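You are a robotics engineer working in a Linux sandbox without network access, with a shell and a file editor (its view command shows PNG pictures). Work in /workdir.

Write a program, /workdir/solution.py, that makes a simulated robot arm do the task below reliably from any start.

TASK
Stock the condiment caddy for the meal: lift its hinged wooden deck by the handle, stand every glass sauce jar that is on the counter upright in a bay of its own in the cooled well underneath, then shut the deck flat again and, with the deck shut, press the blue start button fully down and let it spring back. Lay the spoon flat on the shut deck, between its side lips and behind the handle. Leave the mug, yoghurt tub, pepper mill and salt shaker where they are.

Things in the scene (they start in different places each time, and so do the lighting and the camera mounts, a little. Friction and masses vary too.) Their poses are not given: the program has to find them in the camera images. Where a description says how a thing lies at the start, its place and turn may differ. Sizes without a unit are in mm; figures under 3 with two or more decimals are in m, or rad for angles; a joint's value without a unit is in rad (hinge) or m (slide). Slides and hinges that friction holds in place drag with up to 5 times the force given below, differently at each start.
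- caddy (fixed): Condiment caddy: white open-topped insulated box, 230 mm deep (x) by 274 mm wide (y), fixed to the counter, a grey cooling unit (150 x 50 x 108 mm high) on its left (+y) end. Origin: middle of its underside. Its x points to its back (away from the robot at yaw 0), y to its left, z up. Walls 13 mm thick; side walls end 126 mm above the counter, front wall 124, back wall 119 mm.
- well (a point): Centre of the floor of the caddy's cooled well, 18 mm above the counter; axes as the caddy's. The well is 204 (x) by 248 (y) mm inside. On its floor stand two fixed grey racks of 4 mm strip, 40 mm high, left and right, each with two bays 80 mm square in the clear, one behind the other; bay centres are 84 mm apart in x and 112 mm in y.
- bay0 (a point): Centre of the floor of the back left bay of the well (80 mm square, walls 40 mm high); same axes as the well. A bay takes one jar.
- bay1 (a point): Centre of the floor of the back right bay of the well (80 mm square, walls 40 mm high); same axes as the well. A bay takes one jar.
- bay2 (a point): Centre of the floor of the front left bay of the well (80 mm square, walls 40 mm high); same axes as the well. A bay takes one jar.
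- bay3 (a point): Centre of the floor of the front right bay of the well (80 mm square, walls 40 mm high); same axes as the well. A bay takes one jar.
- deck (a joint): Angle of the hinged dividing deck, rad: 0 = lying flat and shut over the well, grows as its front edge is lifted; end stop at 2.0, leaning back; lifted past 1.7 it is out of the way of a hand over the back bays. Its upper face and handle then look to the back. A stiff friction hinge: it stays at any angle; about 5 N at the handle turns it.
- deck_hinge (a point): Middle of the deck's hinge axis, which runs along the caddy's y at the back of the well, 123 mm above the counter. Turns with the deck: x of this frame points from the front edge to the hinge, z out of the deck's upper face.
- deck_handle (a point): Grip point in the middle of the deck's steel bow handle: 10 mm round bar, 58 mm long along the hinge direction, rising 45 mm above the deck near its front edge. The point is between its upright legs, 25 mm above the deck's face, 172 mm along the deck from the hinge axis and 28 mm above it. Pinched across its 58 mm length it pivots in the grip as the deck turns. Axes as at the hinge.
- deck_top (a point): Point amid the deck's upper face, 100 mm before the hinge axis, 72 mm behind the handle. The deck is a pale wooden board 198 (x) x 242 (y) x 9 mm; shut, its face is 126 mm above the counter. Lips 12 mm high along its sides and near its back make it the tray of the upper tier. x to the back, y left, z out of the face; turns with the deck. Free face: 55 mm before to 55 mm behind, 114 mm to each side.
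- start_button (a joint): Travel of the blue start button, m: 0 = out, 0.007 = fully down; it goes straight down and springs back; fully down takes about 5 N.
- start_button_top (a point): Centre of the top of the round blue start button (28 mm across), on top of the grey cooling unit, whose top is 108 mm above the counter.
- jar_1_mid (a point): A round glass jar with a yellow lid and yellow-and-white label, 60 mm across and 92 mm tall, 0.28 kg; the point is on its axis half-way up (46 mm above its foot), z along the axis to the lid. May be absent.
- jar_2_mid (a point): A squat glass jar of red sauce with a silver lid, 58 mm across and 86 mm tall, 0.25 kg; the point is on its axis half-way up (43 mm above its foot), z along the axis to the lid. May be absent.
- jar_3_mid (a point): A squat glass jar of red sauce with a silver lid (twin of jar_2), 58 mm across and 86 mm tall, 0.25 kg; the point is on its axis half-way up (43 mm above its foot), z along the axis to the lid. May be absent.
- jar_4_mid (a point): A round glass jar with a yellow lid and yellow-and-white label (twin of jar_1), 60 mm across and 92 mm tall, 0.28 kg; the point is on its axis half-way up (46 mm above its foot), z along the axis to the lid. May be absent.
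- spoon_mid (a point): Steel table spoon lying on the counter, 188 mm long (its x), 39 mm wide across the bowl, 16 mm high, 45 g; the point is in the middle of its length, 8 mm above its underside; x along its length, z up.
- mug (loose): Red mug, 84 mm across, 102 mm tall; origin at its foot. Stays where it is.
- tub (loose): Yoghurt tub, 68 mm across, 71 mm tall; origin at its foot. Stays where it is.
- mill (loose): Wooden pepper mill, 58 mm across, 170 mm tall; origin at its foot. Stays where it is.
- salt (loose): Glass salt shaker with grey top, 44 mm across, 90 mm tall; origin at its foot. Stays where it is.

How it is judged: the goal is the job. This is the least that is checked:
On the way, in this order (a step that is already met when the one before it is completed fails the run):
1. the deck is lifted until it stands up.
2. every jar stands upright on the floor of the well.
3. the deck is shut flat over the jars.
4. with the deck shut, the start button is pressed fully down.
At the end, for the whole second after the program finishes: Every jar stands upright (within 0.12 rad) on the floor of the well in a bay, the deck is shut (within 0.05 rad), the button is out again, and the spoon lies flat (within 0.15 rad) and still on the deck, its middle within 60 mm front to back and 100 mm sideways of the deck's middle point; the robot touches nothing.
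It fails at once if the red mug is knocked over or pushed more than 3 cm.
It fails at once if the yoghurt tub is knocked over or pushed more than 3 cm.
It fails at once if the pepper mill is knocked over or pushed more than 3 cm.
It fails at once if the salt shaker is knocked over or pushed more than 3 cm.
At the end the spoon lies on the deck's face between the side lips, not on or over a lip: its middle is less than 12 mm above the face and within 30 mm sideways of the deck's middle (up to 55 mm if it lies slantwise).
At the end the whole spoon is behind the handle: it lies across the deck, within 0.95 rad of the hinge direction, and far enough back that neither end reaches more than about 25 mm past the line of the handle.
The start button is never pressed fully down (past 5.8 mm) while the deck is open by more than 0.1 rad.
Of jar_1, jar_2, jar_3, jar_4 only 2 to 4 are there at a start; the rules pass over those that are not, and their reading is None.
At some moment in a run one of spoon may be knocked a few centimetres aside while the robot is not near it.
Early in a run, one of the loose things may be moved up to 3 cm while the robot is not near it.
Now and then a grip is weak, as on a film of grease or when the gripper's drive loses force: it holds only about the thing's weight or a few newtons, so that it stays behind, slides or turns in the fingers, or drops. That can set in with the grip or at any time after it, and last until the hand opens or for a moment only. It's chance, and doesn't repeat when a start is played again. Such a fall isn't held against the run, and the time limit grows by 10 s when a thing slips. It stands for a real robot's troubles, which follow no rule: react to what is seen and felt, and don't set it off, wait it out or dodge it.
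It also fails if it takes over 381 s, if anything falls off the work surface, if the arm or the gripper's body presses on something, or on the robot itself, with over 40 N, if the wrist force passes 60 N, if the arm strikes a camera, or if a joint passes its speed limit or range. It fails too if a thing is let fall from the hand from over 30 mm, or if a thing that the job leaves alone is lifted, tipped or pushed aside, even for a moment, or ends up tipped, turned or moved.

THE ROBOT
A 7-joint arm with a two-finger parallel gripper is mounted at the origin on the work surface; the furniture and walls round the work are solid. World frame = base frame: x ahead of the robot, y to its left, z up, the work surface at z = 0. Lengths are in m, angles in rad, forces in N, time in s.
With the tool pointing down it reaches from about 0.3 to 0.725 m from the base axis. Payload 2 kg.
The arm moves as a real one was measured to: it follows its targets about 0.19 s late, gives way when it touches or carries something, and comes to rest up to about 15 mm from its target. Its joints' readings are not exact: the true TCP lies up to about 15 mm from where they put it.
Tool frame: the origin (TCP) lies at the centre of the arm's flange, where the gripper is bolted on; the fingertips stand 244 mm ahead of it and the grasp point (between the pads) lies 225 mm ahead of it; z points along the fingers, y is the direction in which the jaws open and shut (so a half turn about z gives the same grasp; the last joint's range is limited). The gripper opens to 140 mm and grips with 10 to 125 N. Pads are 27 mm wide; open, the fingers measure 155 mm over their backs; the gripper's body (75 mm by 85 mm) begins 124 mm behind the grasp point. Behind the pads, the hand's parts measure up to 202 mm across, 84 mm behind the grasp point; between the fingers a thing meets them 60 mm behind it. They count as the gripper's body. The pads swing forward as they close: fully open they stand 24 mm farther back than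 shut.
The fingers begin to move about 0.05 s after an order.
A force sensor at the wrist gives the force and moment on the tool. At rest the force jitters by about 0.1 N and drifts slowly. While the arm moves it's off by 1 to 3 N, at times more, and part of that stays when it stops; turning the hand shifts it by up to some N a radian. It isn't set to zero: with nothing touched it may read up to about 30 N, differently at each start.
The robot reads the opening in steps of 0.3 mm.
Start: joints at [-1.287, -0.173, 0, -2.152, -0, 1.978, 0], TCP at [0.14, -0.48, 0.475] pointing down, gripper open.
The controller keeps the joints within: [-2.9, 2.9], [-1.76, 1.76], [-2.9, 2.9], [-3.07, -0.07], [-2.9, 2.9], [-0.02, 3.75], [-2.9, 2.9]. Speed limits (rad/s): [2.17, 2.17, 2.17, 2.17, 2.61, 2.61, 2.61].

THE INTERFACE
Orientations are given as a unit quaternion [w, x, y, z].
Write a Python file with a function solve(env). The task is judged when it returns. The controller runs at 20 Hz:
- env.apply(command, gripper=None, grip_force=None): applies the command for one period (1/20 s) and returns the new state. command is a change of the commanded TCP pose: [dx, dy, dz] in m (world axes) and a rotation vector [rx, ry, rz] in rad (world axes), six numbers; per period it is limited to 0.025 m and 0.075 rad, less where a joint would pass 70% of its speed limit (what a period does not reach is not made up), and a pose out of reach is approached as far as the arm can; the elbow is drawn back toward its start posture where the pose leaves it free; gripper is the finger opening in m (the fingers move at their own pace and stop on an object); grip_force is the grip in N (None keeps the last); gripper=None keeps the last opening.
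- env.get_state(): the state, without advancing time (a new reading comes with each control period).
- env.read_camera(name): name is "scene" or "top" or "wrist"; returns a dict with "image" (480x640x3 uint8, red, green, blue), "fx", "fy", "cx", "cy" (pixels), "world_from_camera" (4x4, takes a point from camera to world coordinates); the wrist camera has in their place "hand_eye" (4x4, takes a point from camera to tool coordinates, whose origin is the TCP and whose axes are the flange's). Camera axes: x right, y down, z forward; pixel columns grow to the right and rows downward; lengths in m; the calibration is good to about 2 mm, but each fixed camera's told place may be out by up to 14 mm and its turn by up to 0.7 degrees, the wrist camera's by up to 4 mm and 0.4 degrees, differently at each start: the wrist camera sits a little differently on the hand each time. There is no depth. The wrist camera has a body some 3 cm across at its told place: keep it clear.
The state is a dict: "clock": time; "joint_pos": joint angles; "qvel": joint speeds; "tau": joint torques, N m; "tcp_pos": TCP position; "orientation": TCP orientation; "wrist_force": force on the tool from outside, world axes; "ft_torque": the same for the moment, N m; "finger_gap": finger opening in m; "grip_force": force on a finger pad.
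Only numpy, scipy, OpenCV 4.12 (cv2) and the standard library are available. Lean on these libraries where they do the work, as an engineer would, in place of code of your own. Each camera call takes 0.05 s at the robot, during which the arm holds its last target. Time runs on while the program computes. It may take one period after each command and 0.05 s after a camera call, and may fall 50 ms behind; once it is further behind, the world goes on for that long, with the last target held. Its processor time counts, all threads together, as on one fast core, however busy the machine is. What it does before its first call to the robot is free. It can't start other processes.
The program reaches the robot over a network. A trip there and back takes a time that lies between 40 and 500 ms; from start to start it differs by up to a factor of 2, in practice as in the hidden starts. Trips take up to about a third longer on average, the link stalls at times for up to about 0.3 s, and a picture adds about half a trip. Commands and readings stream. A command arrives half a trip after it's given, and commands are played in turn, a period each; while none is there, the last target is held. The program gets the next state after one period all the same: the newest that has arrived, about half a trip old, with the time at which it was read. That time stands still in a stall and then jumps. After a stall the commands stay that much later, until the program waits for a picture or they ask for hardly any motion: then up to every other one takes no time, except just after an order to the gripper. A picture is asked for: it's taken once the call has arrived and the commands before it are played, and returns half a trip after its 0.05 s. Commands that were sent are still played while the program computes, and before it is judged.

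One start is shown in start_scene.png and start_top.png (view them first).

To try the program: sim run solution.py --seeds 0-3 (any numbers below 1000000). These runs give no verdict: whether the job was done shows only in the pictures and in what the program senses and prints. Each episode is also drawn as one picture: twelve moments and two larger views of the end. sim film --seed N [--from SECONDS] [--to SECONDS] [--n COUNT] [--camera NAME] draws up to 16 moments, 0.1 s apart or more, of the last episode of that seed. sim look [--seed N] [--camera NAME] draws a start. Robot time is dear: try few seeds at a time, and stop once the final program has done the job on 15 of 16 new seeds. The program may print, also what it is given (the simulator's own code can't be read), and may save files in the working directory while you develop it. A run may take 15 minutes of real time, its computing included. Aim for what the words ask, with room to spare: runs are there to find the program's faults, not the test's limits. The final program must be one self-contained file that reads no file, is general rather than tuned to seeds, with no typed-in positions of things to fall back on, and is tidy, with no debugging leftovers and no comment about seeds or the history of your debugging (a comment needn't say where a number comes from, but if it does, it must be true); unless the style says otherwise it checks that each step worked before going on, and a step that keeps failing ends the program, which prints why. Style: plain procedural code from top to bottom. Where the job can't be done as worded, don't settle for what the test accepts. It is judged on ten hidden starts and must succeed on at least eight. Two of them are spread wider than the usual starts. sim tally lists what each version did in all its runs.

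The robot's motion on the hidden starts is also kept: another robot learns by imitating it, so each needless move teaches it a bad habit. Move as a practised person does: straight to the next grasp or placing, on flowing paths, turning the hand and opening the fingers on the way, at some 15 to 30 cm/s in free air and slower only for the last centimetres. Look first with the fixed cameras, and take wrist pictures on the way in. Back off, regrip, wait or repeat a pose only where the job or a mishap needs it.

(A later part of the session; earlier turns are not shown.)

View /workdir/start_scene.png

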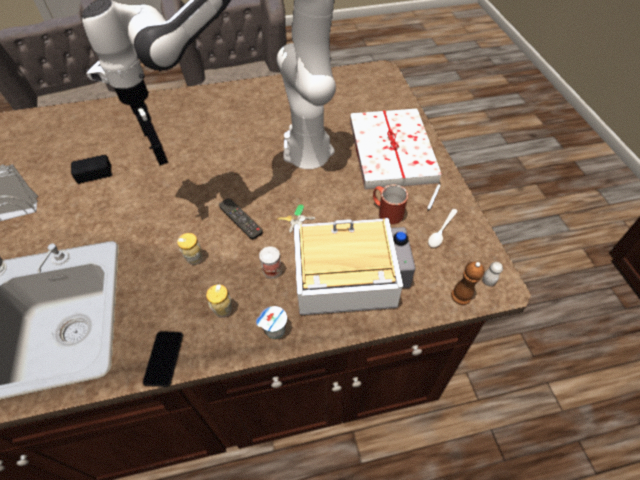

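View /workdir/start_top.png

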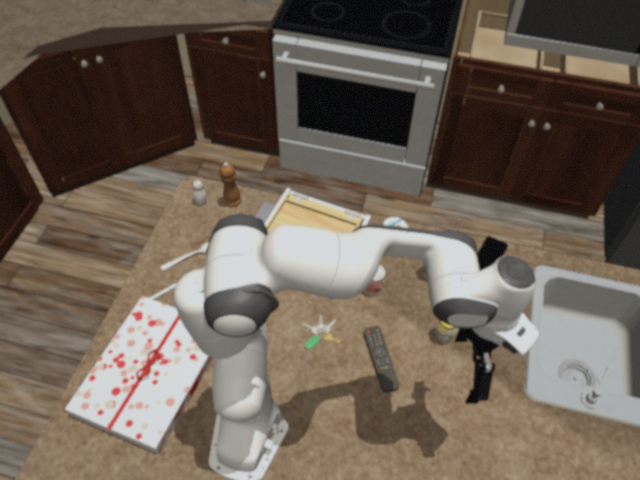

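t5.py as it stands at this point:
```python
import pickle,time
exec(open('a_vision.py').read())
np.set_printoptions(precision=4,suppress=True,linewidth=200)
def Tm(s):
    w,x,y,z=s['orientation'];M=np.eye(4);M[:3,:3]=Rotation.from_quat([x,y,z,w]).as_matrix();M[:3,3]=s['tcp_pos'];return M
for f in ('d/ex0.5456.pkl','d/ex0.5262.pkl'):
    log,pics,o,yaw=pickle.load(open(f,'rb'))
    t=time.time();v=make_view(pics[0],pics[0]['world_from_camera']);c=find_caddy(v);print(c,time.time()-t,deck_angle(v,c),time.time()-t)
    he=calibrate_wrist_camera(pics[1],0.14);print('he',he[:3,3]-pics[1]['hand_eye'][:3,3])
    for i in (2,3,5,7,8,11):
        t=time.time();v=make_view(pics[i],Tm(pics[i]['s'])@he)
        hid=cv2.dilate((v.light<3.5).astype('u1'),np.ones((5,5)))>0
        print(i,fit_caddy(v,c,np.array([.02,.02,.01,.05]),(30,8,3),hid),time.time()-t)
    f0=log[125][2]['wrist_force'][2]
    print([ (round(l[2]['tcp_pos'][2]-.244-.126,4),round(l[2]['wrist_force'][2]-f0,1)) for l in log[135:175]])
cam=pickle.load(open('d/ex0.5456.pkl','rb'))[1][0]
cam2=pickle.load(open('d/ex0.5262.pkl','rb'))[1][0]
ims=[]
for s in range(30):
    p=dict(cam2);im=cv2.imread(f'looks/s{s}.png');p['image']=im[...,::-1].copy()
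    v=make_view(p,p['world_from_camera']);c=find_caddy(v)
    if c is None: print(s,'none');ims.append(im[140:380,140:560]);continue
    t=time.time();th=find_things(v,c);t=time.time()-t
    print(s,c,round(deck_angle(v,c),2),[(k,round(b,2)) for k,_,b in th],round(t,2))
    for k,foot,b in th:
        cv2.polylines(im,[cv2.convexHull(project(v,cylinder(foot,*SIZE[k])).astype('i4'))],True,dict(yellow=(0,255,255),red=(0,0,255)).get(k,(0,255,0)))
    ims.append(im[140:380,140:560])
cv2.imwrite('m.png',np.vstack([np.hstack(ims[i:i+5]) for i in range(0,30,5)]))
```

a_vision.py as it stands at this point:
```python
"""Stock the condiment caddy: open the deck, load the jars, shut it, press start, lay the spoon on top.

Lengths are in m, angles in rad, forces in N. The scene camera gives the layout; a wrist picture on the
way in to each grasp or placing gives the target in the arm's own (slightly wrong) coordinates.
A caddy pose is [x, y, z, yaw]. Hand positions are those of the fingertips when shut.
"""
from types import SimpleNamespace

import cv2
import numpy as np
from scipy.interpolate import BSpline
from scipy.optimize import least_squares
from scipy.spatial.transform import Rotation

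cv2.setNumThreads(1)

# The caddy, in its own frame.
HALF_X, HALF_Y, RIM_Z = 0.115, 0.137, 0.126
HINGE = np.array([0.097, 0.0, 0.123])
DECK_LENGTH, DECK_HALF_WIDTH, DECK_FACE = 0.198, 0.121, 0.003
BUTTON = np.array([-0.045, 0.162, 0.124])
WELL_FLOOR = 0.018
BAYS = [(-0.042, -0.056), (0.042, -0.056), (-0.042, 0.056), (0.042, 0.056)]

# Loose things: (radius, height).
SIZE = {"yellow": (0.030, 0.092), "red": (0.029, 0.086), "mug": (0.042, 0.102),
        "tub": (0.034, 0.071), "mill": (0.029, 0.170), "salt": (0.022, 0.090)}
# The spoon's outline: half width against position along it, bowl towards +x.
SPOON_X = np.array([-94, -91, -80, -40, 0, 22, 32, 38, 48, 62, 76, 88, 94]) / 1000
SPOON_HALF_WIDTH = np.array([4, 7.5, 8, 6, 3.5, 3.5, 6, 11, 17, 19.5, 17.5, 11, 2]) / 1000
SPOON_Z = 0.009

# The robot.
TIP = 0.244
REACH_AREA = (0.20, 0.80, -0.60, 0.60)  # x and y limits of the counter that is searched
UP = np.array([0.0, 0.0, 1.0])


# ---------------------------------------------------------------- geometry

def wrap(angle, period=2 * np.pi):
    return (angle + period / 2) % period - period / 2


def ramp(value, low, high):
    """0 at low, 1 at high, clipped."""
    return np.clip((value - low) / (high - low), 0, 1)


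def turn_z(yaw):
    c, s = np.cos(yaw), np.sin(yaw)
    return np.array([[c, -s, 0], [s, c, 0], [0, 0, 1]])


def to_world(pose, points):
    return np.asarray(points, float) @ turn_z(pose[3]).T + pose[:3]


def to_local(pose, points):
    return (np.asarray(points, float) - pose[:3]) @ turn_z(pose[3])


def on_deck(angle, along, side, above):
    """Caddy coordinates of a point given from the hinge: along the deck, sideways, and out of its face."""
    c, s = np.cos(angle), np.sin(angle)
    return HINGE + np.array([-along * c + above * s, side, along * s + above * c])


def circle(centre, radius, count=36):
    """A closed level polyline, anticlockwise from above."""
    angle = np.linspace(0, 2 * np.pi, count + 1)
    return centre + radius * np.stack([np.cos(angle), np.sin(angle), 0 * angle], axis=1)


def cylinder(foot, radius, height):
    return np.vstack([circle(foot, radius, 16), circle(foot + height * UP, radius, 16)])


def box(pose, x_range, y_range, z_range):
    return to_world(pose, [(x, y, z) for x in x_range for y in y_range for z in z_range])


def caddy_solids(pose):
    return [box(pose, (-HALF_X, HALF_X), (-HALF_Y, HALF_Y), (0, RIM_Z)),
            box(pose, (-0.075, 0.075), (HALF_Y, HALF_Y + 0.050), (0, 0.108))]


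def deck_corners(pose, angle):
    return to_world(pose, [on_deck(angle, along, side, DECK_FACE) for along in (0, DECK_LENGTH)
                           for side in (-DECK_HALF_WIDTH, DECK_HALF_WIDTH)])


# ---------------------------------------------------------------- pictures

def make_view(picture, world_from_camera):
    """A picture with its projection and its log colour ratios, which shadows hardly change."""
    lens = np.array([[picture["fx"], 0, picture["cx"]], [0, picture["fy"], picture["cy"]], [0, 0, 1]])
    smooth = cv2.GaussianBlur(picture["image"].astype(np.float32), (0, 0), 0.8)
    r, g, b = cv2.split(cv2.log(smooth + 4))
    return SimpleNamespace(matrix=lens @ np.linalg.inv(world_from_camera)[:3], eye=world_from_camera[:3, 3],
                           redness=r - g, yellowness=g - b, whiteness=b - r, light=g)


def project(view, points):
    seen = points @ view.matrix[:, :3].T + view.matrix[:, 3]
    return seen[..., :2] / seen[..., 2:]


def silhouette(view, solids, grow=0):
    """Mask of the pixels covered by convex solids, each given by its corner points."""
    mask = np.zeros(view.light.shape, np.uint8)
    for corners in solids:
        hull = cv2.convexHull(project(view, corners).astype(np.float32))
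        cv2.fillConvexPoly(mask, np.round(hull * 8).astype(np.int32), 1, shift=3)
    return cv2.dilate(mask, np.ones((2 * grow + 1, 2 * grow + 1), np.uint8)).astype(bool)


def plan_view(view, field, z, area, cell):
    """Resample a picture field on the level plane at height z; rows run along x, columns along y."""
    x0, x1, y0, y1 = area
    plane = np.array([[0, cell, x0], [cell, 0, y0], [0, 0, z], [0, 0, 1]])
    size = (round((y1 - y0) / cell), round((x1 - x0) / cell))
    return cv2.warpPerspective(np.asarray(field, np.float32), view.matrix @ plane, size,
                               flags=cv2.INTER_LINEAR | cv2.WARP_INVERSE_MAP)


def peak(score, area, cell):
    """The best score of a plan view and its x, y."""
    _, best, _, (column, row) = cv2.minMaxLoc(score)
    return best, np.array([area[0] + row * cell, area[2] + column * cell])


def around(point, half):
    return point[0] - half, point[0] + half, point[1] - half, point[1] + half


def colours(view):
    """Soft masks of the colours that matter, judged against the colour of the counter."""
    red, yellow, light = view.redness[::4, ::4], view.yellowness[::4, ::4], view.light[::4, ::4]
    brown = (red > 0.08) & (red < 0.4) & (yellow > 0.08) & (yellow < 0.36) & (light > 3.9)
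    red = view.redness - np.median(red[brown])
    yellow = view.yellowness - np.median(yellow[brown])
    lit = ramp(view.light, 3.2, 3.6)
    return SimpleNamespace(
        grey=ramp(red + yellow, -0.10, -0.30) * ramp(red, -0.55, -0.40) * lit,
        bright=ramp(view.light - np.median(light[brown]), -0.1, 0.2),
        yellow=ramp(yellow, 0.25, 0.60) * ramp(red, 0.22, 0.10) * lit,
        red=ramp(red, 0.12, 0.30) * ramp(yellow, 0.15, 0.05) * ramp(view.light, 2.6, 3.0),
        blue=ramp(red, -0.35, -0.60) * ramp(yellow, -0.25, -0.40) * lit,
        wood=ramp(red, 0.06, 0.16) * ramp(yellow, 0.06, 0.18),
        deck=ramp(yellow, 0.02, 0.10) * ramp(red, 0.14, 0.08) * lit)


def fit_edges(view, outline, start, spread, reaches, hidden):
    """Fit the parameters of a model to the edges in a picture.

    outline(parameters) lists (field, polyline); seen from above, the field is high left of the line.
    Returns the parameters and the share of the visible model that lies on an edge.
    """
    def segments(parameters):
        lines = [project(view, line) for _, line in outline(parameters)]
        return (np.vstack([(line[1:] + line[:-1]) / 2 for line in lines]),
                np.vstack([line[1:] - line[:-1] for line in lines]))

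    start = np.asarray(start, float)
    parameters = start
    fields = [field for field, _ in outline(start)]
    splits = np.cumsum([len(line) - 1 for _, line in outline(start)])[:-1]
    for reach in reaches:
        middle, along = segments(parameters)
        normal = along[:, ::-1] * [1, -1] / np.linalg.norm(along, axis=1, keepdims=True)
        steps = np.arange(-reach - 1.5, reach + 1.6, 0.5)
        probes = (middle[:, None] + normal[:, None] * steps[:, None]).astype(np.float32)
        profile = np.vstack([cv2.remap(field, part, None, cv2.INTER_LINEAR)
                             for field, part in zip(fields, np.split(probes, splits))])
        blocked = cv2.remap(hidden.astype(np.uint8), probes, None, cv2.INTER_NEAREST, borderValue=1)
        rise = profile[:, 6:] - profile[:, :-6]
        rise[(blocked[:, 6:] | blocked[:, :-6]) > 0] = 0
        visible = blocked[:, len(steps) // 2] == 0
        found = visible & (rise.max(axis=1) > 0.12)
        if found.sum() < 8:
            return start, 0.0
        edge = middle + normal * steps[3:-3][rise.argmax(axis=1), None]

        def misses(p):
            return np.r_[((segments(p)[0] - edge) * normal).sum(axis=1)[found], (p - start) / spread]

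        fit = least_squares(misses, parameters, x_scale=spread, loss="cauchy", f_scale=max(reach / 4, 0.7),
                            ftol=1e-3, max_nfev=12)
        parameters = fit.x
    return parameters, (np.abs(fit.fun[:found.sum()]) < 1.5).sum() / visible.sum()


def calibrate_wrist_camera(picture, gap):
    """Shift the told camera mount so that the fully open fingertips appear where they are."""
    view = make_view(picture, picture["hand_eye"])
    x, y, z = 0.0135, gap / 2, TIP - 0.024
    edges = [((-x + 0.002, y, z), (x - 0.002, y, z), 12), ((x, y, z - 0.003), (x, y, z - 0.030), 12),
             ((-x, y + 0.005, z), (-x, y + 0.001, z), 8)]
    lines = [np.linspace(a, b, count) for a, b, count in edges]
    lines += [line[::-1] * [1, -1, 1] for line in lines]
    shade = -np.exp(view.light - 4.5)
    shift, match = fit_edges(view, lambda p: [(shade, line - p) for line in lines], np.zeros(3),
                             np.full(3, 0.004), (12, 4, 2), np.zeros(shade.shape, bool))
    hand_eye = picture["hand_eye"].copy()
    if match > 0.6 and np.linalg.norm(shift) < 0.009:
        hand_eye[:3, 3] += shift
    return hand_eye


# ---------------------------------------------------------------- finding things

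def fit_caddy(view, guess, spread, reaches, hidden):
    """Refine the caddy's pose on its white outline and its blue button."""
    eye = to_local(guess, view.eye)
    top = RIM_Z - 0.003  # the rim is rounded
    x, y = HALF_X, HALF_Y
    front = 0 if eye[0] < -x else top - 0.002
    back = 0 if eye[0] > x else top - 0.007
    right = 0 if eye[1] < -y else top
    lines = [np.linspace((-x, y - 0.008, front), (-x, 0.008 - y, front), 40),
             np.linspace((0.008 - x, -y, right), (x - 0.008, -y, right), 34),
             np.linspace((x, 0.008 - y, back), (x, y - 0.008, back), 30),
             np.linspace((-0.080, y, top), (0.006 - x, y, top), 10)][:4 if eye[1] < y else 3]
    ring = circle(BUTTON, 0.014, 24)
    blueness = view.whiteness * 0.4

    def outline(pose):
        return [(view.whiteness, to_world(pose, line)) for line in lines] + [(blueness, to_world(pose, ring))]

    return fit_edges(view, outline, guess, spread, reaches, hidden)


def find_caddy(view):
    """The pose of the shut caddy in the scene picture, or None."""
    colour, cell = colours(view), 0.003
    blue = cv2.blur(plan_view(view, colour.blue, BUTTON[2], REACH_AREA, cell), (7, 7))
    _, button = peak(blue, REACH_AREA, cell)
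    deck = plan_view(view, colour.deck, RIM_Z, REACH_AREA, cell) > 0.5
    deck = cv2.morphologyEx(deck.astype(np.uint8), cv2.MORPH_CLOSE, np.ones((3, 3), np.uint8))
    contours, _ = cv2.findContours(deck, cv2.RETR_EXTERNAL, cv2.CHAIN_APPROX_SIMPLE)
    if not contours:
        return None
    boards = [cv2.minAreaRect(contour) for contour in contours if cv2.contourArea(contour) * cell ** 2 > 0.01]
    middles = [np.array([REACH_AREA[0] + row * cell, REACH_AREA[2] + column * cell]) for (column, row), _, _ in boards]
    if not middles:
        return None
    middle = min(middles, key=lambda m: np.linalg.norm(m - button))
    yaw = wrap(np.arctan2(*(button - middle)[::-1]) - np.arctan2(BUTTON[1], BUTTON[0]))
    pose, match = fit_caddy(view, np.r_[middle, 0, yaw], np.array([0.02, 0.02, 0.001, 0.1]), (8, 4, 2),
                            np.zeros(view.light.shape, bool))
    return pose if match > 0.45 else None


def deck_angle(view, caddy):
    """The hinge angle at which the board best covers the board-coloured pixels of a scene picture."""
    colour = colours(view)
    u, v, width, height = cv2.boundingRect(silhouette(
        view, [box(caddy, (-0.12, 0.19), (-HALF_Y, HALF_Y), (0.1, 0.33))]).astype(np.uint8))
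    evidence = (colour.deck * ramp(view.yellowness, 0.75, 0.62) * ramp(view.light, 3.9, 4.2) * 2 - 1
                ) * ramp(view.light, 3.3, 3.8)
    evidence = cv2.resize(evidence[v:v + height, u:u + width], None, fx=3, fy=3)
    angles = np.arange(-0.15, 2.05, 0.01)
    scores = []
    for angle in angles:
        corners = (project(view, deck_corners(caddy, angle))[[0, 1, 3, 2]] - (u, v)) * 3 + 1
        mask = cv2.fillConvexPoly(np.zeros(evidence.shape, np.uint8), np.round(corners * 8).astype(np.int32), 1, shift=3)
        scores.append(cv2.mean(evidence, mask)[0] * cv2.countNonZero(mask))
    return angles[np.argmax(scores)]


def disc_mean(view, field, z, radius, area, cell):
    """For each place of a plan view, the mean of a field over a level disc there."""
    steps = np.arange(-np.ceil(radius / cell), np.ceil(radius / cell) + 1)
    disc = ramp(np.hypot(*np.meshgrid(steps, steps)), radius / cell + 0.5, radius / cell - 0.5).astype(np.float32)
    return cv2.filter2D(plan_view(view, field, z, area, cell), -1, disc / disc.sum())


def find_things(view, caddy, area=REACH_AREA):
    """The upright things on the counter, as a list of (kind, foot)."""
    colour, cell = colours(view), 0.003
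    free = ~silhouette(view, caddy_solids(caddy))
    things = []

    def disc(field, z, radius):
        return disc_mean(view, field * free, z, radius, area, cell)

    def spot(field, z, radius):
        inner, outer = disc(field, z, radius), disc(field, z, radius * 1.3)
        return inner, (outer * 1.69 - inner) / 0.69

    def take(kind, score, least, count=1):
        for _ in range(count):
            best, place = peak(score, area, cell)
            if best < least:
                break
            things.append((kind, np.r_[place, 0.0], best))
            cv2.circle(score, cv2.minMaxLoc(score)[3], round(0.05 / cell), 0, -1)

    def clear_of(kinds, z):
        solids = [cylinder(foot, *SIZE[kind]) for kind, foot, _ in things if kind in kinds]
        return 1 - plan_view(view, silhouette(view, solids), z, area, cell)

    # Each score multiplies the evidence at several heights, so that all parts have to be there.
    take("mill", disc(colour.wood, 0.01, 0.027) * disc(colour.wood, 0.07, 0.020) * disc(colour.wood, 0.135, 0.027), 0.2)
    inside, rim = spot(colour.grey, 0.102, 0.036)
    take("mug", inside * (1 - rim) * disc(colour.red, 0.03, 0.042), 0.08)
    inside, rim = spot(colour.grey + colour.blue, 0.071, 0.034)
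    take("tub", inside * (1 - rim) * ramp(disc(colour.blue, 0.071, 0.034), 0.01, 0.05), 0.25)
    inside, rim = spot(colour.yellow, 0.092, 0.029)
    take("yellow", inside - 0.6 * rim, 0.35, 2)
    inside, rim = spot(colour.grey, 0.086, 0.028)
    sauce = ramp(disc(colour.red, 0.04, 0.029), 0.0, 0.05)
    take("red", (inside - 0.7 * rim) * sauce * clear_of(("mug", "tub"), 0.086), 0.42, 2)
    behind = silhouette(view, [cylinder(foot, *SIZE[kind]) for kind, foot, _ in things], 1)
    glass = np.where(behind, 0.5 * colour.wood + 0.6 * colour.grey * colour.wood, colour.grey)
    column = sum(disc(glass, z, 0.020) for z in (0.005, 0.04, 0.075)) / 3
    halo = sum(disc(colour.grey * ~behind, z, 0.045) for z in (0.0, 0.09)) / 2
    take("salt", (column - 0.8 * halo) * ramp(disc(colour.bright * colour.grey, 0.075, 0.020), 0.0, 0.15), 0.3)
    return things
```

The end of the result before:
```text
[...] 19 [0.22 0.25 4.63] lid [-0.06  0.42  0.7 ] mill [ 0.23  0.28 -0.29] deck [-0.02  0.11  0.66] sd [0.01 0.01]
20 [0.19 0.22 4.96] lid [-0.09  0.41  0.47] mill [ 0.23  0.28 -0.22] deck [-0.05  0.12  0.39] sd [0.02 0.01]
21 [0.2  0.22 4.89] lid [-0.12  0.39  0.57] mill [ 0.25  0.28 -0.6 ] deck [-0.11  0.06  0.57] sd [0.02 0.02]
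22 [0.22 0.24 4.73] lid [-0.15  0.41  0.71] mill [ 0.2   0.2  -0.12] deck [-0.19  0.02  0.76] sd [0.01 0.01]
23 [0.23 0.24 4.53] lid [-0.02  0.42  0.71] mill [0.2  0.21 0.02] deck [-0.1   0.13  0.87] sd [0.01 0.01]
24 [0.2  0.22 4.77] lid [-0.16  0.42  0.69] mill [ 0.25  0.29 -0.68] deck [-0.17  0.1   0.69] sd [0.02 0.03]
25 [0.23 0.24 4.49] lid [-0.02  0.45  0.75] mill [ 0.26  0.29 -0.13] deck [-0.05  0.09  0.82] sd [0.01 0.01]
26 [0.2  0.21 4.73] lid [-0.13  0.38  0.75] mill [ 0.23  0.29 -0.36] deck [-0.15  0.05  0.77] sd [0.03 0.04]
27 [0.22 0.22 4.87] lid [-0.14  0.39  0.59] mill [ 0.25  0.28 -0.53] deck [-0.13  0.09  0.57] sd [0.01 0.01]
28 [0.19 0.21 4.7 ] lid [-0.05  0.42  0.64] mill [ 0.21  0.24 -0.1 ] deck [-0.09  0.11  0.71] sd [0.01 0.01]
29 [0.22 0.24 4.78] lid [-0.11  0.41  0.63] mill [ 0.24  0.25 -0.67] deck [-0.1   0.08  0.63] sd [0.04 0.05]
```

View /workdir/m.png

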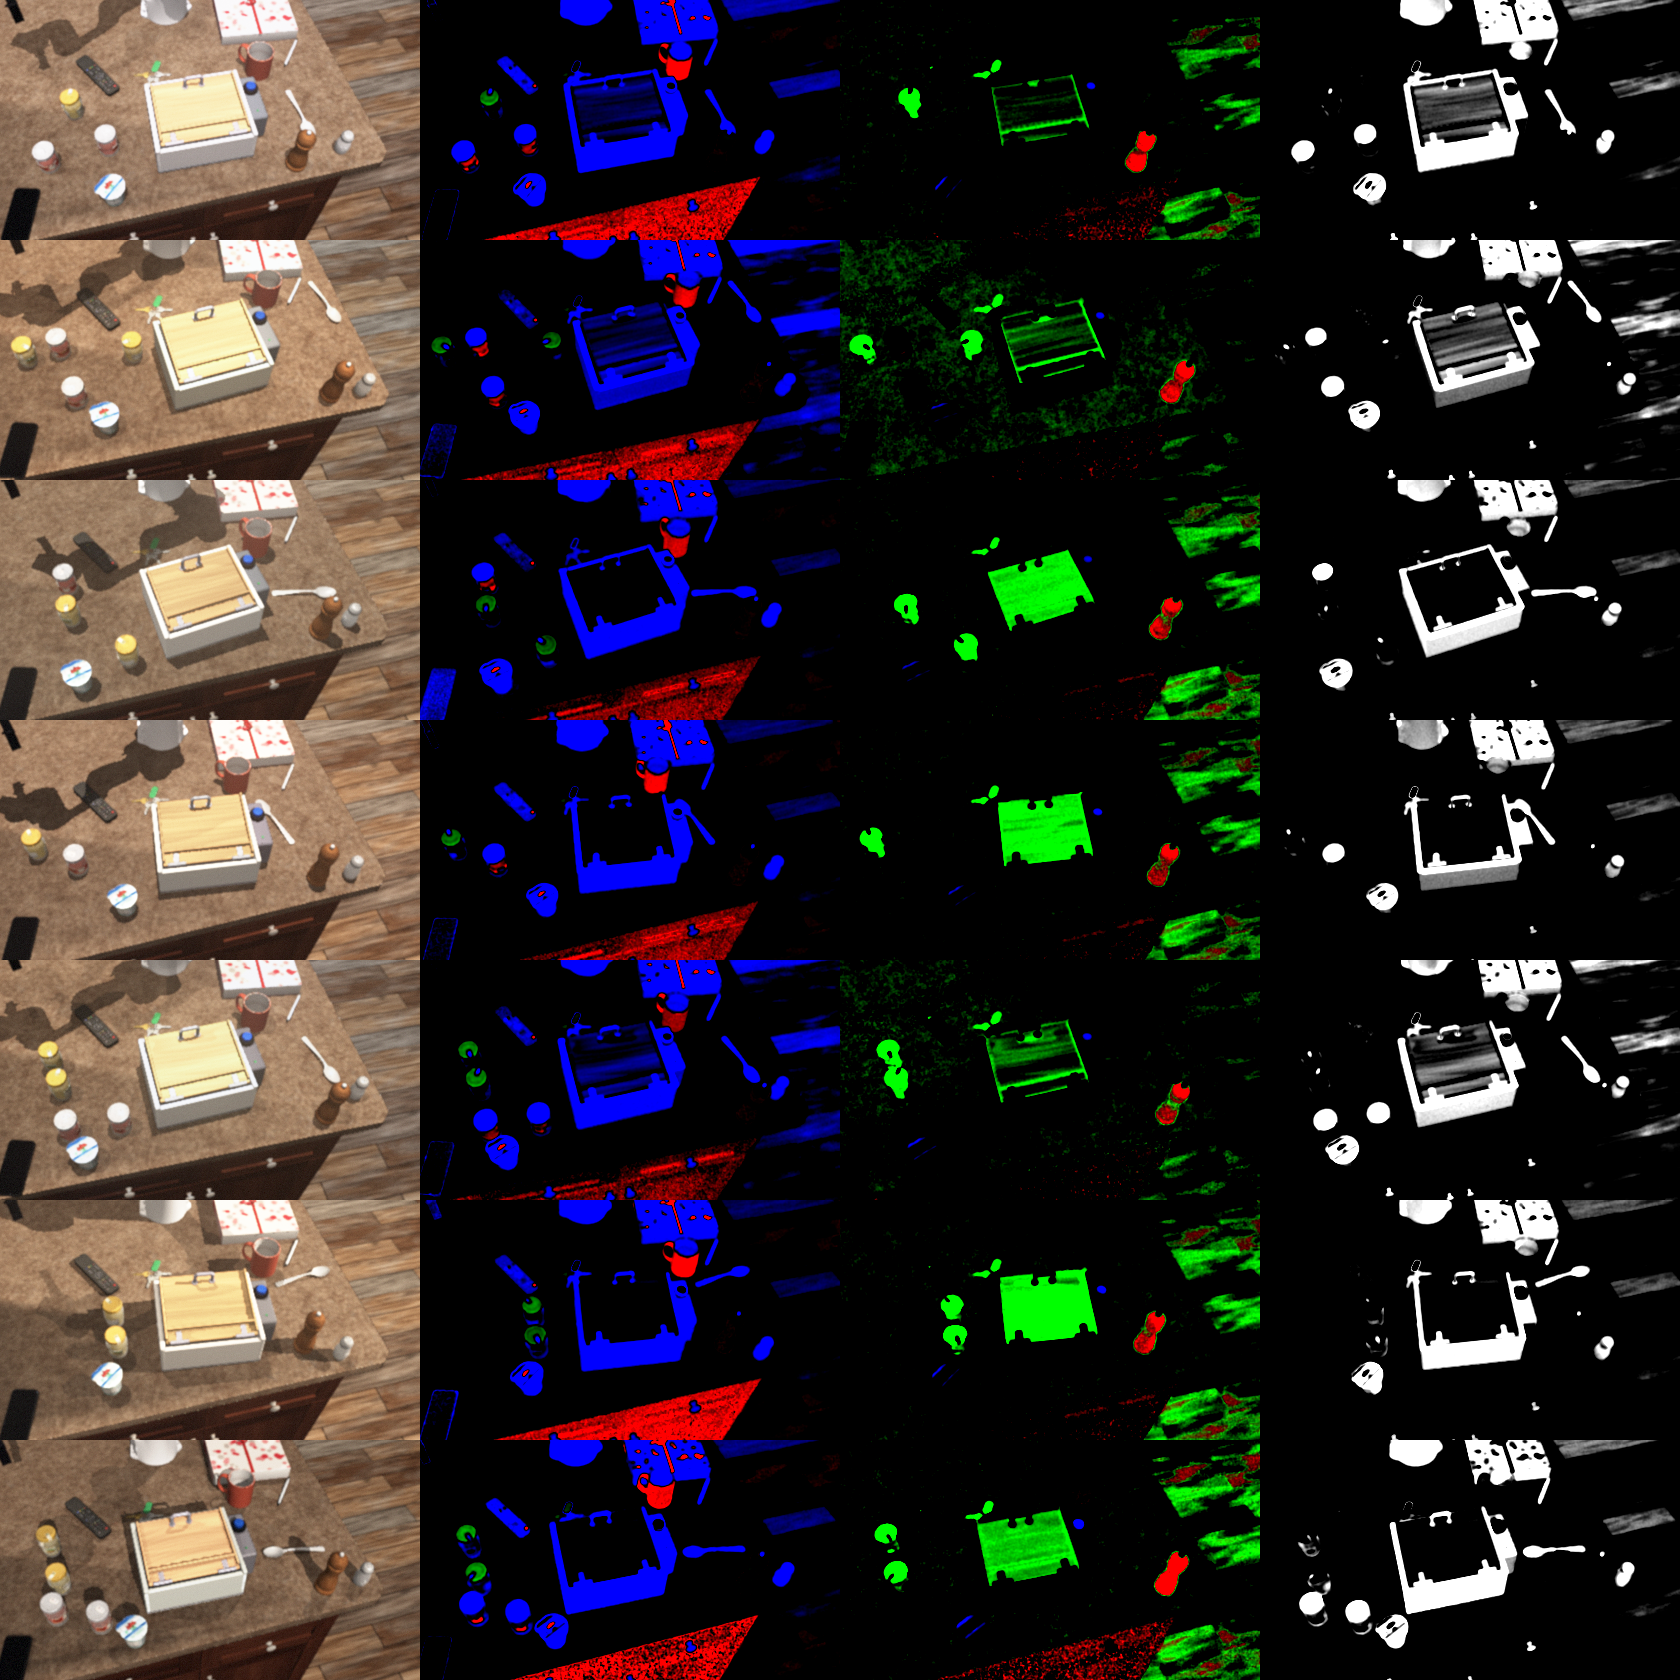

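```bash
cd /workdir; python3 - <<'E'
s=open('a_vision.py').read()
a=s.index('def colours(view)');b=s.index('def fit_edges')
s=s[:a]+'''def colours(view):
    """Soft masks of the colours that matter, judged against the colour of the counter."""
    red, yellow, light = (plan_view(view, field, 0, REACH_AREA, 0.01)
                          for field in (view.redness, view.yellowness, view.light))
    brown = (red > 0.1) & (red < 0.35) & (yellow > 0.1) & (yellow < 0.35) & (abs(yellow - red) < 0.09) & (light > 3.9)
    counter = [np.median(field[brown]) for field in (red, yellow, light)] if brown.sum() > 50 else (0.22, 0.24, 4.7)
    red, yellow = view.redness - np.float32(counter[0]), view.yellowness - np.float32(counter[1])
    mustard, lit = yellow - red, ramp(view.light, 3.2, 3.6)
    return SimpleNamespace(
        grey=ramp(red + yellow, -0.10, -0.30) * ramp(yellow, -0.04, -0.12) * lit,
        bright=ramp(view.light - np.float32(counter[2]), -0.15, 0.15),
        yellow=ramp(mustard, 0.22, 0.40) * ramp(yellow, 0.1, 0.2) * lit,
        deck=ramp(mustard, 0.04, 0.10) * ramp(mustard, 0.40, 0.30) * ramp(red, 0.14, 0.08) * ramp(yellow, -0.10, -0.04) * lit,
        red=ramp(mustard, -0.10, -0.25) * ramp(red, 0.0, 0.1) * ramp(view.light, 2.6, 3.0),
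        blue=ramp(red + yellow, -0.65, -0.90) * lit,
        wood=ramp(red, 0.05, 0.12) * ramp(yellow, 0.05, 0.12))


'''+s[b:]
s=s.replace('''        def misses(p):
            return np.r_[((segments(p)[0] - edge) * normal).sum(axis=1)[found], (p - start) / spread]

        fit = least_squares(misses, parameters, x_scale=spread, loss="cauchy", f_scale=max(reach / 4, 0.7),
                            ftol=1e-3, max_nfev=12)
        parameters = fit.x
    return parameters, (np.abs(fit.fun[:found.sum()]) < 1.5).sum() / visible.sum()
''','''        def misses(p):
            return ((segments(p)[0] - edge) * normal).sum(axis=1)[found]

        def residuals(p):  # stray edges count for little; the prior counts in full
            miss = misses(p) / max(reach / 4, 0.7)
            return np.r_[np.sign(miss) * np.sqrt(np.log1p(miss ** 2)), (p - start) / spread]

        parameters = least_squares(residuals, parameters, x_scale=spread, ftol=1e-3, max_nfev=15).x
    return parameters, (np.abs(misses(parameters)) < 1.5).sum() / visible.sum()
''')
a=s.index('    evidence = (colour.deck');b=s.index('    evidence = cv2.resize')
s=s[:a]+'    evidence = (2 * colour.deck - 1) * ramp(view.light, 3.3, 3.8)\n'+s[b:]
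a=s.index('def find_things')
s=s[:a]+'''def bulky(view, colour):
    """Mask of the pale things that are much larger than any in the job."""
    pale = cv2.morphologyEx(np.uint8(colour.grey * colour.bright > 0.5), cv2.MORPH_CLOSE, np.ones((3, 3), np.uint8))
    pale |= np.uint8(colour.red > 0.3)
    span = round(0.11 * np.linalg.norm(np.cross(view.matrix[0, :3], view.matrix[2, :3])) / view.eye[2] * 0.75) | 1
    core = cv2.blur(pale.astype(np.float32), (span, span)) > 0.88
    return cv2.dilate(core.astype(np.uint8), np.ones((span + 6, span + 6), np.uint8)).astype(bool)


def find_things(view, solids):
    """The upright things on the counter that the given solids do not hide, as a list of (kind, foot)."""
    colour, cell, area = colours(view), 0.003, REACH_AREA
    free = ~silhouette(view, solids)
    things = []

    def disc(field, z, radius):
        return disc_mean(view, field * free, z, radius, area, cell)

    def spot(field, z, radius):
        inner = disc(field, z, radius)
        return inner, (disc(field, z, radius * 1.3) * 1.69 - inner) / 0.69

    def take(kind, score, least, count=1):
        for _ in range(count):
            best, place = peak(score, area, cell)
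            if best < least:
                break
            things.append((kind, np.r_[place, 0.0], best))
            cv2.circle(score, cv2.minMaxLoc(score)[3], round(0.05 / cell), 0, -1)

    def covered(kinds):
        return silhouette(view, [cylinder(foot, *SIZE[kind]) for kind, foot, _ in things if kind in kinds], 1)

    def filled(field, size):
        return cv2.morphologyEx(field, cv2.MORPH_CLOSE, cv2.getStructuringElement(cv2.MORPH_ELLIPSE, (size, size)))

    # A score that multiplies the evidence at several heights needs all of those parts to be there.
    take("mill", disc(colour.wood, 0.01, 0.027) * disc(colour.wood, 0.07, 0.020) * disc(colour.wood, 0.135, 0.027), 0.15)
    inside, rim = spot(colour.grey, 0.102, 0.036)
    take("mug", inside * (1 - rim) * disc(colour.red, 0.03, 0.042), 0.08)
    clutter = bulky(view, colour) | covered(["mug"])
    pale = colour.grey * colour.bright * ~clutter
    inside, rim = spot(filled(np.maximum(pale, colour.blue), 7), 0.071, 0.035)
    take("tub", (inside - 0.7 * rim) * ramp(disc(colour.blue, 0.071, 0.035), 0.0, 0.03), 0.3)
    inside, rim = spot(filled(colour.yellow, 7), 0.092, 0.029)
    take("yellow", inside - 0.6 * rim, 0.35, 2)
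    inside, rim = spot(pale * ~covered(["tub", "yellow"]), 0.086, 0.028)
    sauce = disc(colour.red * ~clutter + 0.2 * covered(["tub", "yellow"]), 0.04, 0.029)
    take("red", (inside - 0.6 * rim) * ramp(sauce, 0.0, 0.04), 0.45, 2)
    glass = colour.grey * ~clutter * ~covered(["tub", "yellow", "red"])
    column = sum(disc(np.maximum(glass, 0.5 * colour.wood), z, 0.020) for z in (0.005, 0.04, 0.075)) / 3
    halo = sum(disc(glass, z, 0.045) for z in (0.0, 0.09)) / 2
    take("salt", (column - 0.8 * halo) * ramp(disc(glass * colour.bright, 0.075, 0.020), 0.0, 0.3), 0.33)
    return things


def spoon_outline(pose):
    """The spoon's outline, anticlockwise from above."""
    x = np.linspace(SPOON_X[0], SPOON_X[-1], 40)
    side = np.stack([x, -np.interp(x, SPOON_X, SPOON_HALF_WIDTH), 0 * x + SPOON_Z], axis=1)
    return to_world(pose, np.vstack([side, side[::-1] * [1, -1, 1], side[:1]]))


def find_spoon(view, level, area, hidden, taken=None):
    """The pose of the spoon lying at a given height and how well it matches (1 at best).

    Hidden pixels count neither way; taken pixels show places where the spoon cannot lie.
    """
    colour, cell, half = colours(view), 0.004, 26
    area = np.add(area, np.array([-1, 1, -1, 1]) * half * cell)
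    steel = cv2.GaussianBlur(colour.grey, (0, 0), 0.7)
    weight = np.where(hidden, 0, 1) if taken is None else np.where(hidden & ~taken, 0, 1)
    steel = steel * ~hidden if taken is None else steel * ~hidden * ~taken
    grey, seen = (plan_view(view, field, level + SPOON_Z, area, cell) for field in (steel, weight))
    best, pose = -1, None
    for yaw in np.arange(0, 2 * np.pi, np.pi / 24):
        fine = (spoon_outline(np.array([0, 0, 0, yaw]))[:, 1::-1] / cell + half + 0.5) * 4 - 0.5
        shape = cv2.fillPoly(np.zeros((8 * half + 4, 8 * half + 4), np.float32), [np.round(fine).astype(np.int32)], 1)
        shape = cv2.resize(shape, None, fx=0.25, fy=0.25, interpolation=cv2.INTER_AREA)
        band = cv2.dilate(shape, np.ones((7, 7), np.uint8)) - cv2.dilate(shape, np.ones((3, 3), np.uint8))
        score = (cv2.matchTemplate(1.7 * grey - 0.7 * seen, shape / shape.sum(), cv2.TM_CCORR)
                 - cv2.matchTemplate(grey, 1.5 * band / band.sum(), cv2.TM_CCORR))
        value, place = peak(score, area, cell)
        if value > best:
            best, pose = value, np.r_[place + half * cell, level, yaw]
    pose, _ = fit_edges(view, lambda p: [(view.whiteness, spoon_outline(p))], pose,
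                        np.array([0.005, 0.005, 0.0005, 0.1]), (4, 2), hidden)
    return pose, best
'''
open('a_vision.py','w').write(s)
t=open('t5.py').read()
t=t.replace("    print([ (round","    #").replace("th=find_things(v,c);t=time.time()-t","""th=find_things(v,caddy_solids(c));t1=time.time()
    hid=silhouette(v,caddy_solids(c),2)|(silhouette(v,[cylinder(f,*SIZE[k]) for k,f,_ in th],1)&~((colours(v).wood<0.2)&silhouette(v,[cylinder(f,*SIZE[k]) for k,f,_ in th if k=='mill'],1)))
    sp,q=find_spoon(v,0,REACH_AREA,hid,silhouette(v,[b[::2] for b in caddy_solids(c)]));print('   spoon',round(q,2),round(time.time()-t1,2),end=' ');t=t1-t
    cv2.polylines(im,[project(v,spoon_outline(sp)).round().astype('i4')],True,(255,0,0))""")
open('t5.py','w').write(t)
E
python3 t5.py
```

View /workdir/m.png

```text
[ 0.5404  0.0179 -0.0012  0.1374] 0.026584386825561523 -0.01999999999999988 0.06493949890136719
he [0. 0. 0.]
2 (array([0.5462, 0.0097, 0.0037, 0.1464]), np.float64(0.8795180722891566)) 0.013209819793701172
3 (array([0.5436, 0.0052, 0.0042, 0.1367]), np.float64(0.8850574712643678)) 0.011669158935546875
5 (array([0.5432, 0.0064, 0.0043, 0.1333]), np.float64(0.8421052631578947)) 0.012405633926391602
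7 (array([0.5427, 0.0053, 0.0017, 0.1286]), np.float64(0.7641509433962265)) 0.011054039001464844
8 (array([0.5436, 0.0083, 0.0014, 0.1305]), np.float64(0.8627450980392157)) 0.010338544845581055
11 (array([0.5404, 0.0015, 0.001 , 0.132 ]), np.float64(0.7567567567567568)) 0.011779546737670898
[ 0.5196 -0.0042  0.0005 -0.123 ] 0.02107524871826172 -0.049999999999999906 0.05295825004577637
he [0. 0. 0.]
2 (array([ 0.5381, -0.0197,  0.004 , -0.1215]), np.float64(0.8292682926829268)) 0.012845039367675781
3 (array([ 0.5352, -0.0245,  0.0039, -0.1298]), np.float64(0.7926829268292683)) 0.012630224227905273
5 (array([ 0.5354, -0.0226,  0.0042, -0.1294]), np.float64(0.7808219178082192)) 0.013370275497436523
7 (array([ 0.5338, -0.0227,  0.0025, -0.1308]), np.float64(0.8333333333333334)) 0.01437687873840332
8 (array([ 0.5333, -0.0204,  0.0075, -0.1339]), np.float64(0.7368421052631579)) 0.014729976654052734
11 (array([ 0.5322, -0.0277, -0.0008, -0.132 ]), np.float64(0.972972972972973)) 0.013861417770385742
   spoon 0.79 0.06 0 [ 0.5428 -0.0089  0.0014 -0.1236] 0.04 [('mill', 0.83), ('mug', 0.55), ('tub', 0.7), ('yellow', 0.79), ('red', 0.82), ('red', 0.82), ('salt', 0.67)] 0.07
   spoon 0.69 0.07 1 [0.5004 0.0004 0.0009 0.1622] -0.02 [('mill', 0.81), ('mug', 0.51), ('tub', 0.71), ('yellow', 0.81), ('yellow', 0.8), ('salt', 0.68)] 0.08
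   spoon 0.58 0.07 2 [ 0.5196 -0.0041  0.0005 -0.123 ] -0.04 [('mill', 0.82), ('mug', 0.68), ('tub', 0.73), ('yellow', 0.81), ('yellow', 0.81), ('red', 0.79), ('red', 0.79), ('salt', 0.66)] 0.08
   spoon 0.59 0.07 3 [ 0.5223 -0.037  -0.0027  0.0307] -0.06 [('mill', 0.79), ('mug', 0.64), ('tub', 0.75), ('yellow', 0.82), ('red', 0.84), ('salt', 0.59)] 0.07
   spoon 0.8 0.07 4 [ 0.5204 -0.006   0.0001 -0.14  ] 0.01 [('mill', 0.58), ('mug', 0.6), ('tub', 0.75), ('yellow', 0.84), ('red', 0.78), ('salt', 0.66)] 0.08
   spoon 0.83 0.06 5 [ 0.5292 -0.0083  0.0016 -0.0383] 0.14 [('mill', 0.85), ('mug', 0.62), ('tub', 0.75), ('yellow', 0.85), ('red', 0.82), ('salt', 0.67)] 0.08
   spoon 0.52 0.07 6 [ 0.5225 -0.0227 -0.0031 -0.0137] -0.06 [('mill', 0.72), ('mug', 0.64), ('tub', 0.76), ('yellow', 0.81), ('red', 0.83), ('red', 0.82), ('salt', 0.66)] 0.08
   spoon 0.69 0.07 7 [ 0.5348  0.0226  0.0008 -0.0554] 0.1 [('mill', 0.77), ('mug', 0.43), ('tub', 0.76), ('yellow', 0.81), ('red', 0.82), ('salt', 0.67)] 0.08
   spoon 0.74 0.07 8 [0.5116 0.013  0.0004 0.0834] 0.11 [('mill', 0.64), ('mug', 0.54), ('tub', 0.74), ('yellow', 0.84), ('yellow', 0.82), ('red', 0.8), ('red', 0.78), ('salt', 0.64)] 0.08
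   spoon 0.75 0.06 9 [ 0.5684 -0.0058 -0.0008  0.0421] 0.11 [('mill', 0.86), ('mug', 0.55), ('tub', 0.75), ('yellow', 0.83), ('yellow', 0.8), ('red', 0.83), ('red', 0.8), ('salt', 0.66)] 0.07
   spoon 0.68 0.07 10 [ 0.5287 -0.0263  0.0026 -0.1286] 0.03 [('mill', 0.88), ('mug', 0.56), ('tub', 0.63), ('yellow', 0.84), ('yellow', 0.83), ('salt', 0.68)] 0.08
   spoon 0.76 0.07 11 [ 0.5129 -0.0318  0.0006 -0.1893] 0.05 [('mill', 0.83), ('mug', 0.56), ('tub', 0.69), ('yellow', 0.83), ('yellow', 0.81), ('red', 0.73), ('red', 0.73), ('salt', 0.66)] 0.08
   spoon 0.67 0.07 12 [ 0.5354  0.0206 -0.0013 -0.1049] -0.06 [('mill', 0.8), ('mug', 0.39), ('tub', 0.8), ('yellow', 0.78), ('yellow', 0.77), ('red', 0.85), ('red', 0.85), ('salt', 0.52)] 0.08
   spoon 0.26 0.08 13 [ 0.5461  0.0166  0.0005 -0.1158] 0.15 [('mill', 0.85), ('mug', 0.63), ('tub', 0.69), ('yellow', 0.81), ('red', 0.8), ('red', 0.79), ('salt', 0.69)] 0.08
   spoon 0.65 0.07 14 [ 0.5271 -0.022   0.0012  0.1379] -0.03 [('mill', 0.76), ('mug', 0.61), ('tub', 0.71), ('yellow', 0.84), ('yellow', 0.77), ('red', 0.8), ('salt', 0.66)] 0.08
   spoon 0.82 0.07 15 [ 0.5326  0.0096  0.0023 -0.1494] -0.01 [('mill', 0.83), ('mug', 0.54), ('tub', 0.71), ('yellow', 0.84), ('yellow', 0.82), ('red', 0.81), ('red', 0.76), ('salt', 0.67)] 0.08
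   spoon 0.77 0.07 16 [ 0.5457 -0.0063 -0.0005 -0.0309] 0.02 [('mill', 0.81), ('mug', 0.67), ('tub', 0.8), ('yellow', 0.83), ('yellow', 0.83), ('red', 0.82), ('red', 0.82), ('salt', 0.67)] 0.08
   spoon 0.84 0.07 17 [ 0.5214 -0.0323  0.0009  0.0083] 0.03 [('mill', 0.85), ('mug', 0.63), ('tub', 0.72), ('yellow', 0.85), ('yellow', 0.84), ('red', 0.76), ('salt', 0.67)] 0.08
   spoon 0.39 0.07 18 [ 0.5333 -0.014  -0.0012 -0.0887] 0.03 [('mill', 0.66), ('mug', 0.43), ('tub', 0.77), ('yellow', 0.8), ('red', 0.85), ('salt', 0.65)] 0.08
   spoon 0.72 0.07 19 [ 0.5322  0.0029 -0.001  -0.0865] -0.02 [('mill', 0.84), ('mug', 0.56), ('tub', 0.73), ('yellow', 0.82), ('red', 0.85), ('salt', 0.67)] 0.08
   spoon 0.56 0.07 20 [ 0.4907 -0.0136  0.0006  0.0565] 0.19 [('mill', 0.89), ('mug', 0.63), ('tub', 0.66), ('yellow', 0.82), ('yellow', 0.8), ('red', 0.8), ('red', 0.76), ('salt', 0.52)] 0.07
   spoon 0.7 0.07 21 [ 0.5242 -0.0209 -0.0005 -0.1142] 0.0 [('mill', 0.83), ('mug', 0.63), ('tub', 0.77), ('yellow', 0.83), ('yellow', 0.8), ('red', 0.81), ('red', 0.81), ('salt', 0.66)] 0.08
   spoon 0.62 0.07 22 [ 0.5034 -0.0292  0.0016  0.0414] 0.1 [('mill', 0.43), ('mug', 0.59), ('tub', 0.76), ('yellow', 0.86), ('yellow', 0.84), ('red', 0.79), ('red', 0.79), ('salt', 0.62)] 0.08
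   spoon 0.74 0.07 23 [ 0.5302 -0.0071  0.001  -0.0997] 0.11 [('mill', 0.78), ('mug', 0.6), ('tub', 0.69), ('yellow', 0.85), ('yellow', 0.8), ('salt', 0.66)] 0.08
   spoon 0.74 0.06 24 [ 0.5123 -0.0057  0.0007  0.0175] 0.08 [('mill', 0.84), ('mug', 0.55), ('tub', 0.76), ('yellow', 0.86), ('yellow', 0.86), ('red', 0.8), ('red', 0.79), ('salt', 0.68)] 0.07
   spoon 0.78 0.07 25 [ 0.5129 -0.0624  0.0014 -0.0196] -0.03 [('mill', 0.9), ('mug', 0.55), ('tub', 0.67), ('yellow', 0.84), ('yellow', 0.83), ('red', 0.73), ('red', 0.73), ('salt', 0.69)] 0.08
   spoon 0.79 0.07 26 [ 0.5354 -0.0163  0.0008  0.0471] 0.09 [('mill', 0.85), ('mug', 0.65), ('tub', 0.7), ('yellow', 0.82), ('yellow', 0.81), ('red', 0.83), ('red', 0.77), ('salt', 0.68)] 0.08
   spoon 0.61 0.08 27 [ 0.5187 -0.0217  0.0005 -0.0914] 0.13 [('mill', 0.85), ('mug', 0.6), ('tub', 0.72), ('yellow', 0.83), ('red', 0.77), ('red', 0.77), ('salt', 0.67)] 0.09
   spoon 0.72 0.07 28 [ 0.5145  0.0143  0.0012 -0.1118] 0.12 [('mill', 0.75), ('mug', 0.43), ('tub', 0.75), ('yellow', 0.79), ('red', 0.8), ('salt', 0.65)] 0.07
   spoon 0.77 0.08 29 [ 0.5133  0.0011 -0.0023 -0.056 ] -0.06 [('mill', 0.81), ('mug', 0.56), ('tub', 0.74), ('yellow', 0.78), ('red', 0.86), ('red', 0.85), ('salt', 0.66)] 0.08
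```

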